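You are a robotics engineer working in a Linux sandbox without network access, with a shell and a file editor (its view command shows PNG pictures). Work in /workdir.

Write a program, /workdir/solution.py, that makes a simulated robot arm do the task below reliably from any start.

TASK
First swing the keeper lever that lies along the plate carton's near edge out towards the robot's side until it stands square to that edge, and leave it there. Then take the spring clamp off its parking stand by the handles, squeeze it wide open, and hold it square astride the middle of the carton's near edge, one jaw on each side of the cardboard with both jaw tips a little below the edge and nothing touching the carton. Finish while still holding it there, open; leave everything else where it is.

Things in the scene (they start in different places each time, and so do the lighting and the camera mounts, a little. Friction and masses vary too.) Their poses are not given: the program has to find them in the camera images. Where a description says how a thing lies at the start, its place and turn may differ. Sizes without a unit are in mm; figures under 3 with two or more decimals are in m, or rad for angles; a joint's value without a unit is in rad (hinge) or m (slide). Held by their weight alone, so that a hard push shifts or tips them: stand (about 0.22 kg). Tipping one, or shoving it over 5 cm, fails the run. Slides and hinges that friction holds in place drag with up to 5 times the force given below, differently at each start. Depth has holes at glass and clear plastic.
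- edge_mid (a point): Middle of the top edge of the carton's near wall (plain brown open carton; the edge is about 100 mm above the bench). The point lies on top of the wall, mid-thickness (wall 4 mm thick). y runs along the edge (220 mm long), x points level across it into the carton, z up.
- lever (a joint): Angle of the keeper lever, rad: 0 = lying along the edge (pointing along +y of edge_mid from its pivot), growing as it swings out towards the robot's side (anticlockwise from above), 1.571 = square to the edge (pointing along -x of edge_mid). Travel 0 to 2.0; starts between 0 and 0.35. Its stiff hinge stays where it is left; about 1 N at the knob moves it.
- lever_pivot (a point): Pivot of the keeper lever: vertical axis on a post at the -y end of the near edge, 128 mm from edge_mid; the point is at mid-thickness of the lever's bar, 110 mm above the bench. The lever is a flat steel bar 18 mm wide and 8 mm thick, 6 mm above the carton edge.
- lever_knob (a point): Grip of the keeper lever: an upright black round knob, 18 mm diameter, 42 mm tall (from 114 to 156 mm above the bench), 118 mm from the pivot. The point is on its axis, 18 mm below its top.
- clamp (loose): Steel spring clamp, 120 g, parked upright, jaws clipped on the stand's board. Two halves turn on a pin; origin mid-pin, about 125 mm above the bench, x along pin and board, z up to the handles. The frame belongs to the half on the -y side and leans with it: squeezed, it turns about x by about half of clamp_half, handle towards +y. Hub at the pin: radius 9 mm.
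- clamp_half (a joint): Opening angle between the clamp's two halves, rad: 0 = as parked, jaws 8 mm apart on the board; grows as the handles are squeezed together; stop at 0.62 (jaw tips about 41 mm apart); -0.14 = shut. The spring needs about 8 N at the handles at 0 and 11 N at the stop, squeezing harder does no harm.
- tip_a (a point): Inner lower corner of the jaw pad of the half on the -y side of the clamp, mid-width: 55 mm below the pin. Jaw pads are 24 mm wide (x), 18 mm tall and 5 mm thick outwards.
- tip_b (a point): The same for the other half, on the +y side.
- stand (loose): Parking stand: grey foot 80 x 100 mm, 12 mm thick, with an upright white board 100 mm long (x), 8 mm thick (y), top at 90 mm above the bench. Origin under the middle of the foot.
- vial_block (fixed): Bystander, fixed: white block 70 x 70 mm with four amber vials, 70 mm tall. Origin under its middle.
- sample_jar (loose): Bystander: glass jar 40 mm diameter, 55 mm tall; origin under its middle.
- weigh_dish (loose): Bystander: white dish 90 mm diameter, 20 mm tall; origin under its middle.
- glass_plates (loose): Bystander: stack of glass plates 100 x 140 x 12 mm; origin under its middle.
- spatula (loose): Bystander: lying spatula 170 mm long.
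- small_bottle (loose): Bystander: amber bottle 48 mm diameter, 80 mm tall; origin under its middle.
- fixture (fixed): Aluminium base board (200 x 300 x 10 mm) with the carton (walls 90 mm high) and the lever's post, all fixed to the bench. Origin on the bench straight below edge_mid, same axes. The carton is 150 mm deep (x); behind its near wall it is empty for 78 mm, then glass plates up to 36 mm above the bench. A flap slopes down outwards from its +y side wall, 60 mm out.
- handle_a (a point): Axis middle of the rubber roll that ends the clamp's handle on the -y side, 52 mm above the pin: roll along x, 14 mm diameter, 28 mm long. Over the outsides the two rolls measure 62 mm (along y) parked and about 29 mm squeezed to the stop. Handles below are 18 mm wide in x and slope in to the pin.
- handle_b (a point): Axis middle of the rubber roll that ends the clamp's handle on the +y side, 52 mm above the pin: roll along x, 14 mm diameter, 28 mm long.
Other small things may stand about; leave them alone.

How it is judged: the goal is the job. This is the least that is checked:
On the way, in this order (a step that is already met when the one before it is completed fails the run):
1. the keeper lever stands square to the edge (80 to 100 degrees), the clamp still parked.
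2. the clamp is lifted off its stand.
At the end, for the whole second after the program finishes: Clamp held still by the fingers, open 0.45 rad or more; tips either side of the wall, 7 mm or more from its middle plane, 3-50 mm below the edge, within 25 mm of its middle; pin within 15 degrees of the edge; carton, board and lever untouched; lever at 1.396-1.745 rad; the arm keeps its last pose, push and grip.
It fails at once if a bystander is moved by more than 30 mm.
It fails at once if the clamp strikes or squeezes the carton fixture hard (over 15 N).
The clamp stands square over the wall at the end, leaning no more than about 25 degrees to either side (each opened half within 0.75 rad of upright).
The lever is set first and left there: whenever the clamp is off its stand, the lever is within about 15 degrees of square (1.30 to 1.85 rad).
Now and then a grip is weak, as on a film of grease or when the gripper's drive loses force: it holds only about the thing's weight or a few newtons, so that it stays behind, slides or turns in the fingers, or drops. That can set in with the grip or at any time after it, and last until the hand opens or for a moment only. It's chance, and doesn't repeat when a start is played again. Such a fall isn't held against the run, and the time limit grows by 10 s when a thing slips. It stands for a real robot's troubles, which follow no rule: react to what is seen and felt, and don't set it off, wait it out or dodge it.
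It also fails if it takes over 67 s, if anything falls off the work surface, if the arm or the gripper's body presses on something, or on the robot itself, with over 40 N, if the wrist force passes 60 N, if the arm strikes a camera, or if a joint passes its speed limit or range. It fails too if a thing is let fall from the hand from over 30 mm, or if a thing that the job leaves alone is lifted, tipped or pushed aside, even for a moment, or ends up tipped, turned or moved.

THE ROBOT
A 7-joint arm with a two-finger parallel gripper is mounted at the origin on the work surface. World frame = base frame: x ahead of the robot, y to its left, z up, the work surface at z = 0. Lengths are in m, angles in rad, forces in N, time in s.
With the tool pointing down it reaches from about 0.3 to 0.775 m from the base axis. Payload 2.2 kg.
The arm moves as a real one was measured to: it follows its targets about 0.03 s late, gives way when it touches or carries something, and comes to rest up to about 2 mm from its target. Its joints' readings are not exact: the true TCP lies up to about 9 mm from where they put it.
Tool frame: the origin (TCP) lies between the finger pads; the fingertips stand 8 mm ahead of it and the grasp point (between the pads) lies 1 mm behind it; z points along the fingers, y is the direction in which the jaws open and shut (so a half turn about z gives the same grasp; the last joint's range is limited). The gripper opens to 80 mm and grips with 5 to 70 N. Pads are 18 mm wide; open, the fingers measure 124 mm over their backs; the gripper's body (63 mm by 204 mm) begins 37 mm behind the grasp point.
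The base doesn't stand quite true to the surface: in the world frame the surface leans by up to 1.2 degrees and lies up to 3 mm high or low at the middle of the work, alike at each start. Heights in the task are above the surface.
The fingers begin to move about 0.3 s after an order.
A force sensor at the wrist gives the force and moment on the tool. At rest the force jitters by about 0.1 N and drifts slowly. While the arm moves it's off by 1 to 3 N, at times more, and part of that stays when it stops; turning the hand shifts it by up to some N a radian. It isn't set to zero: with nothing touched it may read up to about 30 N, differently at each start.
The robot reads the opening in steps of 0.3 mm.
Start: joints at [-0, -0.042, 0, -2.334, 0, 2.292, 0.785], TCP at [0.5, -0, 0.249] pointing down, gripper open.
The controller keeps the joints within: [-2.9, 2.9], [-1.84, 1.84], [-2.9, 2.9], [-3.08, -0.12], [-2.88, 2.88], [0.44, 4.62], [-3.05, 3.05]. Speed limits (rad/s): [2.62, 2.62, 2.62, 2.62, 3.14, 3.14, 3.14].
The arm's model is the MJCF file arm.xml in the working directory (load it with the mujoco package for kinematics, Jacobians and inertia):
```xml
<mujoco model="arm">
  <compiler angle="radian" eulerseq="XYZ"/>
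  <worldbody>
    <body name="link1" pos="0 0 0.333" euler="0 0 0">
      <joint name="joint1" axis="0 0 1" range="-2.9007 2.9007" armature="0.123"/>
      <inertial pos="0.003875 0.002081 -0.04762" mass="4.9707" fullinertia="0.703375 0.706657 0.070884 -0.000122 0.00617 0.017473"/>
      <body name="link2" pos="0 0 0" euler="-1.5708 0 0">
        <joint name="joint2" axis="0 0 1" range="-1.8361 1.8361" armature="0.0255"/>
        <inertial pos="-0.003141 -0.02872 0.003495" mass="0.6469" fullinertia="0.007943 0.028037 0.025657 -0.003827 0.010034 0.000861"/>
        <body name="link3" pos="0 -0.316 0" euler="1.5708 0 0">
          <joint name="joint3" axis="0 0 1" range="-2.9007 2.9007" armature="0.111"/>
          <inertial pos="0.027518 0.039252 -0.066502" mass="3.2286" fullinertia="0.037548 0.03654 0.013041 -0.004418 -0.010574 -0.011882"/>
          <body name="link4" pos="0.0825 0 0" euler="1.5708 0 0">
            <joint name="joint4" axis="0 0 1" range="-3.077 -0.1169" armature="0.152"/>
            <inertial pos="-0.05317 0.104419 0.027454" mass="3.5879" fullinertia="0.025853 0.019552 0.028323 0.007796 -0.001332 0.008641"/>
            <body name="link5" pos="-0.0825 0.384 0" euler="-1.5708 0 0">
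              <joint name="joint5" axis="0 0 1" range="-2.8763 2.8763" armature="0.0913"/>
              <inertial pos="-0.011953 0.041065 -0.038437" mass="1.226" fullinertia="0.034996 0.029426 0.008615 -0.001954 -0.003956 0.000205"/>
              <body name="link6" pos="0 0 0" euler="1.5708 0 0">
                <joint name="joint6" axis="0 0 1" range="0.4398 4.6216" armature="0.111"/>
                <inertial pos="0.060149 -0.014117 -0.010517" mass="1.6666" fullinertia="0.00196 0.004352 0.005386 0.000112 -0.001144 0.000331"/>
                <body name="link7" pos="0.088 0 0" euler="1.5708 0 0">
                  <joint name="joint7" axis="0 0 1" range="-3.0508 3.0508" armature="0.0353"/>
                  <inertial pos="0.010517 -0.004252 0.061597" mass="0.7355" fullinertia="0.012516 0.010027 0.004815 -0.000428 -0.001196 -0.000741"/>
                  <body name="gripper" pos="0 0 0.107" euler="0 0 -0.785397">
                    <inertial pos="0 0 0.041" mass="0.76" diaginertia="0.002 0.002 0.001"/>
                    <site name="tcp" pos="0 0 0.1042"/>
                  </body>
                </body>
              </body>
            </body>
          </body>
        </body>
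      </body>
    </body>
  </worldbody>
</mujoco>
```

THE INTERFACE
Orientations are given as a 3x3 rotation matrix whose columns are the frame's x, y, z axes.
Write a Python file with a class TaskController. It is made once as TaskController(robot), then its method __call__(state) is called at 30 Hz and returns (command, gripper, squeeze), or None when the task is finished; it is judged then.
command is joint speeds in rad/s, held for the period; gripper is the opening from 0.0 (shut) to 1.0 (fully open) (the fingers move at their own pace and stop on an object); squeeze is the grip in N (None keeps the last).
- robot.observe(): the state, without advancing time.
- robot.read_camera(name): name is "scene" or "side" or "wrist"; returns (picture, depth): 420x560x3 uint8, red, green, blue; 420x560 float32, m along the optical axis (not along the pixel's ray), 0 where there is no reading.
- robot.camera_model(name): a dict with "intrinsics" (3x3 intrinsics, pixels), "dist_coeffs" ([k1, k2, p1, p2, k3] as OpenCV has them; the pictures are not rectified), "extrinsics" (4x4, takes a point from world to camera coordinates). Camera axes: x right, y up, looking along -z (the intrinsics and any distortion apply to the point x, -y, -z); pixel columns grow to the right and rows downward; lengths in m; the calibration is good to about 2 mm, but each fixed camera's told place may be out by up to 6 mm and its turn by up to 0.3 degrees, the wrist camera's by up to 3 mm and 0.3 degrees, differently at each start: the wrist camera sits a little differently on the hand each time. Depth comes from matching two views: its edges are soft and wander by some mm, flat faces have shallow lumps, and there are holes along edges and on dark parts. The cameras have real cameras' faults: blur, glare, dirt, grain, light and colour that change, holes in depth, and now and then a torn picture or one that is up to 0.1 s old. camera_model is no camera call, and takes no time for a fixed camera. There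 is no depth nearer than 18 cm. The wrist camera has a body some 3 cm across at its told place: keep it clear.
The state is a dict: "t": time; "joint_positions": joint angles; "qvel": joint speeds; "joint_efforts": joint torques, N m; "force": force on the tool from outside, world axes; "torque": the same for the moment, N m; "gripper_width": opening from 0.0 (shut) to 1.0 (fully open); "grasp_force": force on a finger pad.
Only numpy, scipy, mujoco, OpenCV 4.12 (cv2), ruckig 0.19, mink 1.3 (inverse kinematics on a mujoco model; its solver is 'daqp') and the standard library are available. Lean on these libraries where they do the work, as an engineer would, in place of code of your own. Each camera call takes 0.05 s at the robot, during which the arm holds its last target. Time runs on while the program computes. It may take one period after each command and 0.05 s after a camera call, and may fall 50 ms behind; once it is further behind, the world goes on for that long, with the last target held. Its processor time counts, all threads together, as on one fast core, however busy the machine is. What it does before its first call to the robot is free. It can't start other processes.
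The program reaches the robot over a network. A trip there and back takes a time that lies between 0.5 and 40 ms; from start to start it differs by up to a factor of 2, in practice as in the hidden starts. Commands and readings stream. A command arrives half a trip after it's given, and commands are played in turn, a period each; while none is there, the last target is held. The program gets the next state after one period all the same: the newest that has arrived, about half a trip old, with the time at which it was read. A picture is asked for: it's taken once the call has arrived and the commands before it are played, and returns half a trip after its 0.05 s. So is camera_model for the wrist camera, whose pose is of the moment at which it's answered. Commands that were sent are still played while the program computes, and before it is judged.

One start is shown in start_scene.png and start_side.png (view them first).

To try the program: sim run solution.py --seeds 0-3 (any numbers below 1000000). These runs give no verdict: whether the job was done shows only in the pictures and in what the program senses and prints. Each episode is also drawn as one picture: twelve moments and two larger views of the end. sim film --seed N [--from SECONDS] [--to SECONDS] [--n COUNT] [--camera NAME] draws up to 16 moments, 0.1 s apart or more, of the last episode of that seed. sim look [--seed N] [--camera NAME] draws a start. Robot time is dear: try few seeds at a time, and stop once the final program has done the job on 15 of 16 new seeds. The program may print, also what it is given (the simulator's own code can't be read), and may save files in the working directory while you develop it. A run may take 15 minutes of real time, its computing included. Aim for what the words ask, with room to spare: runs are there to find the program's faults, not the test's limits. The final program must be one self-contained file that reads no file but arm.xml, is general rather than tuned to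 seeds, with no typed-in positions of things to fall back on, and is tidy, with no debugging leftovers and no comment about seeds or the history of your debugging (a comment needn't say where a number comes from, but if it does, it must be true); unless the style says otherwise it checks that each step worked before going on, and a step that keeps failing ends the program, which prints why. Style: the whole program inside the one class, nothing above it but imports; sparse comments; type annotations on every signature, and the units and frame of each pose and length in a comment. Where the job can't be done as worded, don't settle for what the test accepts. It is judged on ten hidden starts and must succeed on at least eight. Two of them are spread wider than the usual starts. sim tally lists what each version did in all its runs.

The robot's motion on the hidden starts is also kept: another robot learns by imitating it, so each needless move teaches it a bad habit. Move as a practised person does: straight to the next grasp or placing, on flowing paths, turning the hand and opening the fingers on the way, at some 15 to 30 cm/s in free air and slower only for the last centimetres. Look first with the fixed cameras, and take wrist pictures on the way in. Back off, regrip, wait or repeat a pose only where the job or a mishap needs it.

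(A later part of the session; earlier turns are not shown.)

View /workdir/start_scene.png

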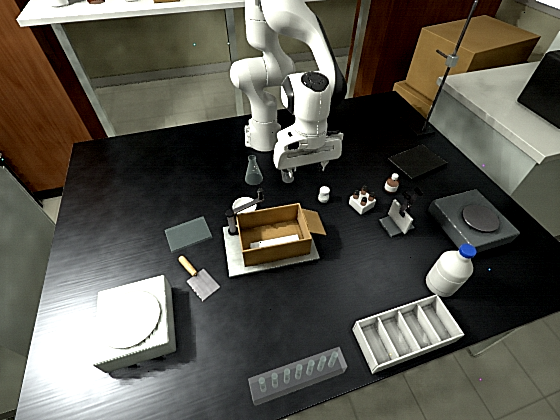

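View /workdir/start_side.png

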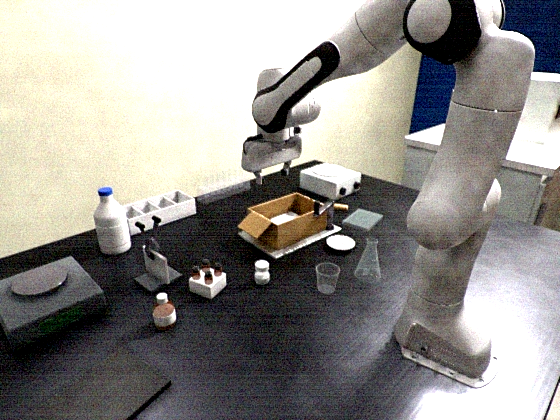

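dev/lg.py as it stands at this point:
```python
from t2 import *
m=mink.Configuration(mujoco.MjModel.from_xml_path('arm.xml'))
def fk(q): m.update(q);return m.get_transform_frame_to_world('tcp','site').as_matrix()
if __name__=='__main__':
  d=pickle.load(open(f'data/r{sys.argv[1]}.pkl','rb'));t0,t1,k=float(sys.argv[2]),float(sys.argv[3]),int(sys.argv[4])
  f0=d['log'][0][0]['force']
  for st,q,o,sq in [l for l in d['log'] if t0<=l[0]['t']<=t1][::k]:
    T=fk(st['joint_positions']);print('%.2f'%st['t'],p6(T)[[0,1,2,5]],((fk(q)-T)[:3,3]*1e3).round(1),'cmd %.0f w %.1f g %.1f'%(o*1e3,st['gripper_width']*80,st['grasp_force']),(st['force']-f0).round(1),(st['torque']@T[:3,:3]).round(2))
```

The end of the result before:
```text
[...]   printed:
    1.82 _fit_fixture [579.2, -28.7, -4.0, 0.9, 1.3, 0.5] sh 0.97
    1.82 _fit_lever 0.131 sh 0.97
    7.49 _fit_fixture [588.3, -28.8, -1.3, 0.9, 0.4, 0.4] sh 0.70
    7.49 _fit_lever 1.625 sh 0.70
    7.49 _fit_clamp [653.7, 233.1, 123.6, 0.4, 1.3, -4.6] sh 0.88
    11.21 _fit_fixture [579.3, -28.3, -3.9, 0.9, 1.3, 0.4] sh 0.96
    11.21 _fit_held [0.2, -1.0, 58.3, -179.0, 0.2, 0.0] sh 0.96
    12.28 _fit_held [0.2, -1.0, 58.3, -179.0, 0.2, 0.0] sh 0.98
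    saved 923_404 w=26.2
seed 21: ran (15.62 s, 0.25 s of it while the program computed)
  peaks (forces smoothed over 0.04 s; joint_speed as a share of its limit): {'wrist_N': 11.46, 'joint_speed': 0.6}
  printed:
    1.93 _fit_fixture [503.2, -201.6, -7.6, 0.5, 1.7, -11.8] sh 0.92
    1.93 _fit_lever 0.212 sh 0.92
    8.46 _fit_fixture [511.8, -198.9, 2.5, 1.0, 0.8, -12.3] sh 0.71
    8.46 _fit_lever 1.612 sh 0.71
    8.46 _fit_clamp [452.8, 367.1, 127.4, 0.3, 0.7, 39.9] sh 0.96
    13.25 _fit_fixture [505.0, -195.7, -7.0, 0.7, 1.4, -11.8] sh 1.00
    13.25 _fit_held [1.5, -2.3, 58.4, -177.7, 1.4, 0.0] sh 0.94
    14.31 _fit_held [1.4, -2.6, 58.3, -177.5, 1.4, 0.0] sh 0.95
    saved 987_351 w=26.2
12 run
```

```bash
cd /workdir; cat > dev/an.py <<'E'
from lg import *
import os
for f in sorted(glob.glob('data/r*.pkl'),key=os.path.getmtime)[-int(sys.argv[1]):]:
    d=pickle.load(open(f,'rb'));L=d['log'];t=np.array([l[0]['t'] for l in L]);w=np.array([l[0]['gripper_width']*80 for l in L]);g=np.array([l[0]['grasp_force'] for l in L]);F=np.array([l[0]['force'] for l in L])
    Fx=[e[2] for e in d['ev'] if e[1]=='_fit_fixture'][0]
    k=np.flatnonzero((w<19)&(g>1)&(t<7));p=TaskController._into(Fx,fk(L[k[-1]][0]['joint_positions'])[:3,3])+[0,.128,0]
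    tc=[e[0] for e in d['ev'] if e[1]=='_fit_clamp'][0]
    c=np.flatnonzero((t>tc)&(g>1)&(w>27));h=np.flatnonzero((t>tc)&(w<26.6));h=np.arange(h[0]+2,len(t))
    th=[e[0] for e in d['ev'] if e[1]=='_fit_held'][0];e=np.flatnonzero(t>th)
    P=np.array([fk(l[0]['joint_positions'])[:3,3] for l in L]);v=np.linalg.norm(np.diff(P,axis=0),axis=1)/np.diff(t)
    print(f[6:13],'knob g %.1f-%.1f'%(g[k[3:-1]].min(),g[k].max()),'lever %.3f r %.1f'%(np.arctan2(-p[0],p[1]),np.hypot(*p[:2])*1e3),'sq dF',np.abs(F[c]-F[c[0]-4]).max(0).round(1),'hold g %.1f w %.1f-%.1f'%(g[h].min(),w[h].min(),w[h].max()),'desc dF',np.abs(F[e]-F[e[0]]).max(0).round(1),'vmax %.2f'%np.percentile(v,98),'q7 %.2f %.2f'%(min(l[1][6] for l in L),max(l[1][6] for l in L)))
E
python dev/an.py 14; sim tally
```

```text
version 1, dev/grab.py: 8 runs, on seeds 0-7; peak wrist force 0 N, highest fall 0 mm, largest shift of a thing to be left alone 0 mm
version 2, dev/col.py: 3 runs, on seeds 0-1,5; peak wrist force 4 N, highest fall 0 mm, largest shift of a thing to be left alone 0 mm
version 3, dev/dbg.py: 2 runs, on seeds 0-1; peak wrist force 8 N, highest fall 0 mm, largest shift of a thing to be left alone 0 mm
version 4, dev/dbg.py: 12 runs, on seeds 10-21; peak wrist force 13 N, highest fall 0 mm, largest shift of a thing to be left alone 0 mm
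The program as it stands hasn't run.
Traceback (most recent call last):
  File "/workdir/dev/an.py", line 6, in <module>
    k=np.flatnonzero((w<19)&(g>1)&(t<7));p=TaskController._into(Fx,fk(L[k[-1]][0]['joint_positions'])[:3,3])+[0,.128,0]
                                           ~~~~~~~~~~~~~~~~~~~~^^^^^^^^^^^^^^^^^^^^^^^^^^^^^^^^^^^^^^^^^^^^^
  File "/workdir/solution.py", line 143, in _into
    return (points - frame[:3, 3]) @ frame[:3, :3]
                     ~~~~~^^^^^^^
TypeError: tuple indices must be integers or slices, not tuple
```

```bash
cd /workdir; python dev/an.py 12
```

```text
498_323 knob g 15.0-15.0 lever 1.568 r 116.2 sq dF [0.4 0.4 1.9] hold g 49.9 w 26.2-26.2 desc dF [1.  0.8 1.5] vmax 0.30 q7 -0.76 2.29
815_395 knob g 15.0-15.0 lever 1.574 r 118.7 sq dF [0.5 0.8 1.3] hold g 49.9 w 26.2-26.2 desc dF [1.5 1.  2.3] vmax 0.30 q7 0.59 2.43
295_604 knob g 15.0-15.0 lever 1.557 r 115.4 sq dF [0.7 0.9 1.3] hold g 49.9 w 26.2-26.2 desc dF [1.2 1.5 1.9] vmax 0.29 q7 -0.80 2.14
352_378 knob g 15.0-15.0 lever 1.564 r 116.8 sq dF [0.9 0.4 1.6] hold g 49.8 w 26.2-26.2 desc dF [1.2 0.9 1.7] vmax 0.29 q7 -0.85 2.17
690_301 knob g 15.0-15.1 lever 1.574 r 115.8 sq dF [0.4 0.6 1.1] hold g 50.0 w 26.2-26.2 desc dF [0.8 1.  1.7] vmax 0.30 q7 -0.12 1.82
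705_351 knob g 15.0-15.0 lever 1.569 r 116.0 sq dF [0.8 0.4 1.9] hold g 50.0 w 26.2-26.2 desc dF [1.7 1.5 1.9] vmax 0.30 q7 0.16 2.08
835_417 knob g 15.0-15.0 lever 1.572 r 115.2 sq dF [0.3 0.3 1.8] hold g 50.0 w 26.2-26.2 desc dF [0.9 0.7 1.6] vmax 0.30 q7 -0.80 2.21
631_349 knob g 15.0-15.0 lever 1.562 r 113.0 sq dF [0.3 0.7 2. ] hold g 50.0 w 26.2-26.2 desc dF [1.1 1.8 1.6] vmax 0.30 q7 0.12 2.03
441_449 knob g 15.0-15.0 lever 1.576 r 117.5 sq dF [0.7 0.3 1.5] hold g 50.0 w 26.2-26.2 desc dF [1.2 1.5 1.3] vmax 0.30 q7 0.63 2.42
542_295 knob g 15.0-15.1 lever 1.573 r 116.2 sq dF [0.5 0.6 1.4] hold g 50.0 w 26.2-26.2 desc dF [1.4 0.9 2.1] vmax 0.30 q7 0.64 2.40
923_404 knob g 15.0-15.0 lever 1.580 r 115.7 sq dF [0.4 0.3 1.8] hold g 50.0 w 26.2-26.2 desc dF [0.7 1.3 1.7] vmax 0.30 q7 0.39 2.25
987_351 knob g 14.9-15.0 lever 1.570 r 114.8 sq dF [0.2 0.7 1.4] hold g 49.8 w 26.2-26.2 desc dF [1.3 1.1 1.5] vmax 0.30 q7 -0.98 1.88
```

```bash
cd /workdir; cat > dev/inj.py <<'E'

_Dbg = TaskController
class TaskController(_Dbg):
    t0=None; off=False
    def __call__(s, st):
        out=super().__call__(st)
        if out is None: return out
        if s.t0 is None and s.squeeze>40 and st['grasp_force']>30: s.t0=st['t']
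        if s.t0 is not None and st['t']>s.t0+DELAY and not s.off:
            if s.opening>0.03 or st['t']>s.t0+DELAY+DUR: s.off=True
            elif MODE=='weak': return out[0],out[1],5.0
            else: return out[0],1.0,5.0
        return out
E
cat > dev/inj.sh <<'E'
cd /workdir; (cat solution.py dev/tail.py; echo "MODE,DELAY,DUR='$2',$3,$4"; cat dev/inj.py) > dev/fault.py; sim run dev/fault.py --seeds $1
E
sh dev/inj.sh 10 weak 0.8 99; sh dev/inj.sh 11-13 open 1.0 0.6
```

```text
seed 10: ran (13.67 s, 0.08 s of it while the program computed)
  peaks (forces smoothed over 0.04 s; joint_speed as a share of its limit): {'wrist_N': 5.54, 'joint_speed': 0.59}
  printed:
    1.89 _fit_fixture [575.9, -39.7, -8.6, 0.5, 1.3, -10.1] sh 0.90
    1.89 _fit_lever 0.181 sh 0.90
    7.24 _fit_fixture [586.4, -34.8, 1.9, 1.0, 0.5, -10.3] sh 0.71
    7.24 _fit_lever 1.566 sh 0.71
    7.24 _fit_clamp [477.0, 179.7, 121.4, -0.3, 2.1, -27.5] sh 0.91
    LOST 10.1417
    12.36 _fit_held [-1.6, 4.2, 51.2, 175.2, -0.8, 0.1] sh 0.67
    saved 815_395 w=68.6
seed 10 drawn, picture: /workdir/pics/film_26_10.png
1 run
seed 11: ran (15.07 s, 0.13 s of it while the program computed)
  peaks (forces smoothed over 0.04 s; joint_speed as a share of its limit): {'wrist_N': 8.21, 'joint_speed': 0.57}
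  printed:
    2.00 _fit_fixture [625.1, -200.9, -9.2, 0.5, 1.8, -13.6] sh 0.97
    2.00 _fit_lever 0.042 sh 0.97
    8.57 _fit_fixture [629.2, -205.7, -3.6, 0.7, 0.9, -13.5] sh 0.72
    8.57 _fit_lever 1.566 sh 0.72
    8.57 _fit_clamp [377.6, 352.0, 127.2, 0.4, 0.7, 41.4] sh 0.90
    LOST 11.5667
    13.77 _fit_held [-0.0, 0.0, 57.0, 180.0, 0.0, 0.0] sh 0.00
    saved 352_378 w=0.3
seed 12: ran (14.6 s, 0.08 s of it while the program computed)
  peaks (forces smoothed over 0.04 s; joint_speed as a share of its limit): {'wrist_N': 9.43, 'joint_speed': 0.56}
  printed:
    1.88 _fit_fixture [665.1, -143.9, -8.2, 0.6, 1.4, -9.5] sh 0.95
    1.88 _fit_lever 0.122 sh 0.95
    8.10 _fit_fixture [673.9, -140.6, -6.4, 0.7, 0.4, -9.5] sh 0.77
    8.10 _fit_lever 1.588 sh 0.77
    8.10 _fit_clamp [522.9, 328.2, 126.4, 1.2, 1.7, 33.2] sh 0.88
    LOST 11.1
    13.29 _fit_held [-0.0, -0.0, 57.0, 180.0, 0.0, 0.0] sh 0.00
    saved 295_604 w=0.3
seed 13: ran (14.07 s, 0.08 s of it while the program computed)
  peaks (forces smoothed over 0.04 s; joint_speed as a share of its limit): {'wrist_N': 11.17, 'joint_speed': 0.59}
  printed:
    1.87 _fit_fixture [568.1, -50.8, -5.9, 0.4, 1.6, -7.1] sh 0.95
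    1.87 _fit_lever 0.023 sh 0.95
    7.59 _fit_fixture [574.1, -47.7, -0.9, 0.8, 0.5, -6.5] sh 0.74
    7.59 _fit_lever 1.585 sh 0.74
    7.59 _fit_clamp [369.7, 259.2, 126.9, 0.2, 1.3, 25.2] sh 0.95
    LOST 10.5917
    12.78 _fit_held [-0.0, -0.0, 57.0, 180.0, 0.0, 0.0] sh 0.00
    saved 498_323 w=0.3
seed 11 drawn, picture: /workdir/pics/film_29_11.png
seed 12 drawn, picture: /workdir/pics/film_29_12.png
seed 13 drawn, picture: /workdir/pics/film_29_13.png
3 run
```

```bash
cd /workdir; python dev/lg.py 815_395 9.8 11.2 2; python - <<'E'
import cv2,numpy as np
cv2.imwrite('pics/a.png',np.vstack([np.hstack([cv2.imread(f'pics/film_{n}.png')[675:] for n in r]) for r in(('26_10','29_11'),('29_12','29_13'))]))
E
sim tally | tail -3
```

View /workdir/pics/a.png

```text
9.81 [493.9 146.2 244.  -50.7] [ 10.1 -21.7   6.6] cmd 0 w 26.2 g 50.0 [-2.6  1.3  0.2] [-0.74 -0.14  0.96]
9.88 [501.8 128.8 250.  -55.2] [  9.9 -20.9   4.4] cmd 0 w 26.2 g 50.0 [-0.8  1.1  0. ] [-0.69  0.01  0.98]
9.94 [509.6 110.3 254.1 -59.7] [  9.9 -19.3   2.5] cmd 0 w 26.2 g 50.0 [-1.3 -0.5 -0.9] [-0.71  0.12  0.98]
10.01 [517.1  93.1 256.6 -64.2] [ 10.2 -18.9   1.1] cmd 0 w 30.9 g 5.8 [-1.8  1.  -1.9] [-0.73  0.15  1.01]
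10.07 [524.5  77.  257.6 -68.6] [  7.5 -13.7   0.5] cmd 0 w 64.8 g 4.8 [-1.  -1.1 -1.5] [-0.64  0.16  0.99]
10.14 [531.3  62.7 257.6 -71.9] [ 1.6 -1.5  0.6] cmd 0 w 68.6 g 5.0 [ 0.3 -2.4  0. ] [-0.57  0.45  1.02]
10.21 [535.   55.1 256.9 -72.9] [-2.1  6.2  1.3] cmd 0 w 68.6 g 5.0 [ 1.5 -3.3 -1.4] [-0.56  0.68  1.  ]
10.28 [535.   56.7 256.4 -72.7] [-2.1  4.6  1.8] cmd 0 w 68.6 g 5.0 [-0.1 -1.1 -0.6] [-0.64  0.34  0.96]
10.34 [534.4  61.7 256.8 -72.4] [-1.5 -0.5  1.4] cmd 0 w 68.6 g 5.0 [ 0.1  1.7 -1.6] [-0.56  0.05  0.95]
10.41 [534.1  64.1 257.3 -72.4] [-1.2 -2.8  0.9] cmd 0 w 68.6 g 5.0 [ 0.2  1.9 -1.2] [-0.54  0.02  0.95]
10.47 [534.1  63.1 257.4 -72.5] [-1.2 -1.9  0.8] cmd 0 w 68.6 g 5.0 [ 0.1  0.1 -1.4] [-0.59  0.15  0.97]
10.54 [534.2  61.6 257.3 -72.7] [-1.3 -0.4  0.9] cmd 0 w 68.6 g 5.0 [ 0.3 -0.5 -1.7] [-0.61  0.23  0.97]
10.61 [534.2  61.2 257.3 -72.7] [-1.3 -0.   0.9] cmd 0 w 68.6 g 5.0 [ 0.1  0.3 -1.3] [-0.59  0.17  0.96]
10.68 [534.1  61.3 257.3 -72.7] [-1.2 -0.1  1. ] cmd 0 w 68.6 g 5.0 [ 0.1  0.2 -1.3] [-0.6   0.18  0.96]
10.74 [534.1  61.3 257.3 -72.7] [-1.3 -0.1  0.9] cmd 0 w 68.6 g 5.0 [ 0.4  0.5 -1.3] [-0.57  0.17  0.96]
10.81 [534.1  61.3 257.3 -72.7] [-1.3 -0.1  0.9] cmd 0 w 68.6 g 5.0 [ 0.5  0.3 -1.1] [-0.61  0.16  0.95]
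10.88 [534.1  61.3 257.3 -72.7] [-1.3 -0.1  0.9] cmd 0 w 68.6 g 5.0 [ 0.1  0.2 -1.2] [-0.6   0.16  0.96]
10.94 [534.1  61.3 257.3 -72.7] [-1.3 -0.1  0.9] cmd 0 w 68.6 g 5.0 [ 0.   0.3 -0.9] [-0.59  0.17  0.95]
11.01 [534.1  61.3 257.3 -72.7] [-1.3 -0.1  0.9] cmd 0 w 68.6 g 5.0 [ 0.2  0.1 -1.3] [-0.62  0.17  0.96]
11.07 [534.1  61.3 257.3 -72.7] [-1.3 -0.1  0.9] cmd 0 w 68.6 g 5.0 [ 0.   0.3 -1.1] [-0.6   0.16  0.94]
11.14 [534.1  61.3 257.3 -72.7] [-1.3 -0.1  0.9] cmd 0 w 68.6 g 5.0 [ 0.1  0.4 -1.3] [-0.6   0.17  0.94]
version 5, dev/fault.py: 1 runs, on seeds 10; peak wrist force 6 N, highest fall 0 mm, largest shift of a thing to be left alone 0 mm
version 6, dev/fault.py: 3 runs, on seeds 11-13; peak wrist force 11 N, highest fall 123 mm, largest shift of a thing to be left alone 0 mm
The program as it stands hasn't run.
```

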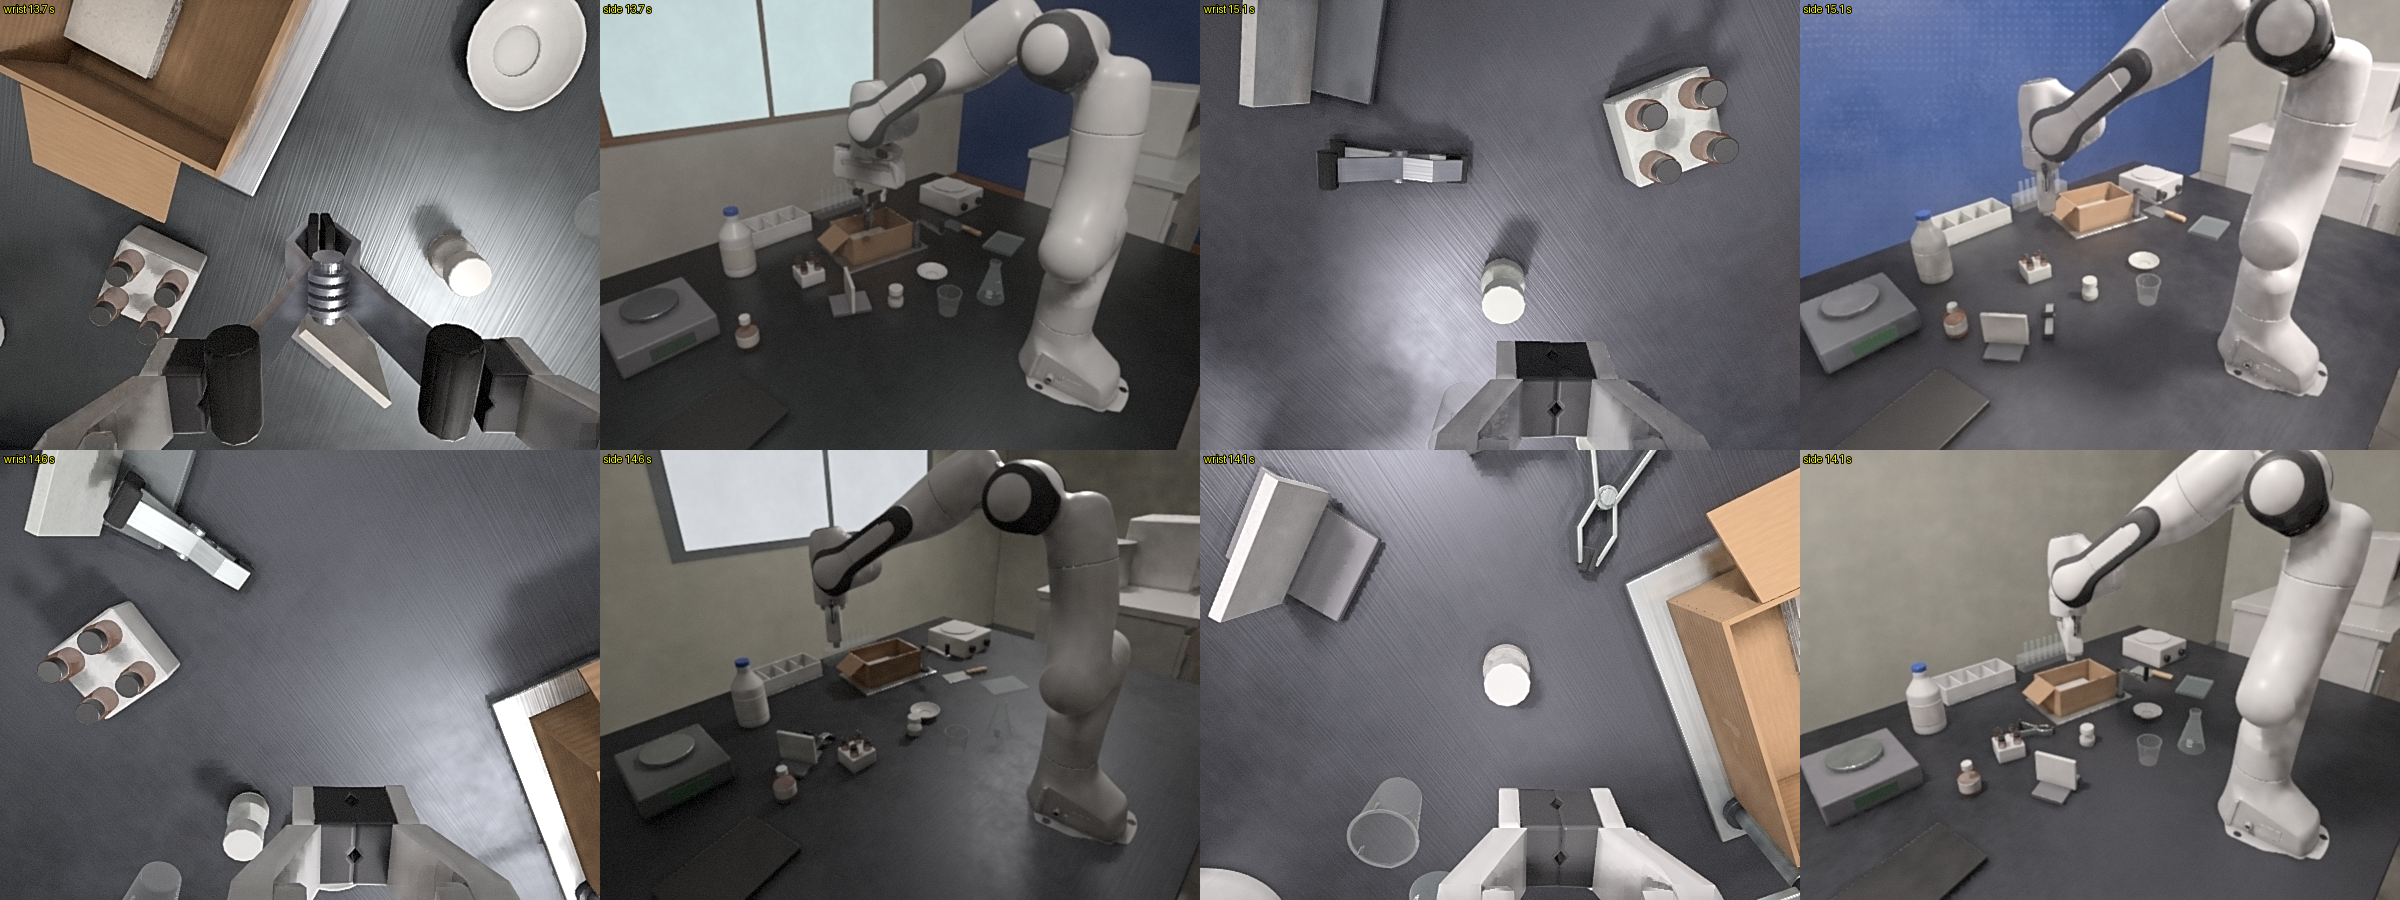

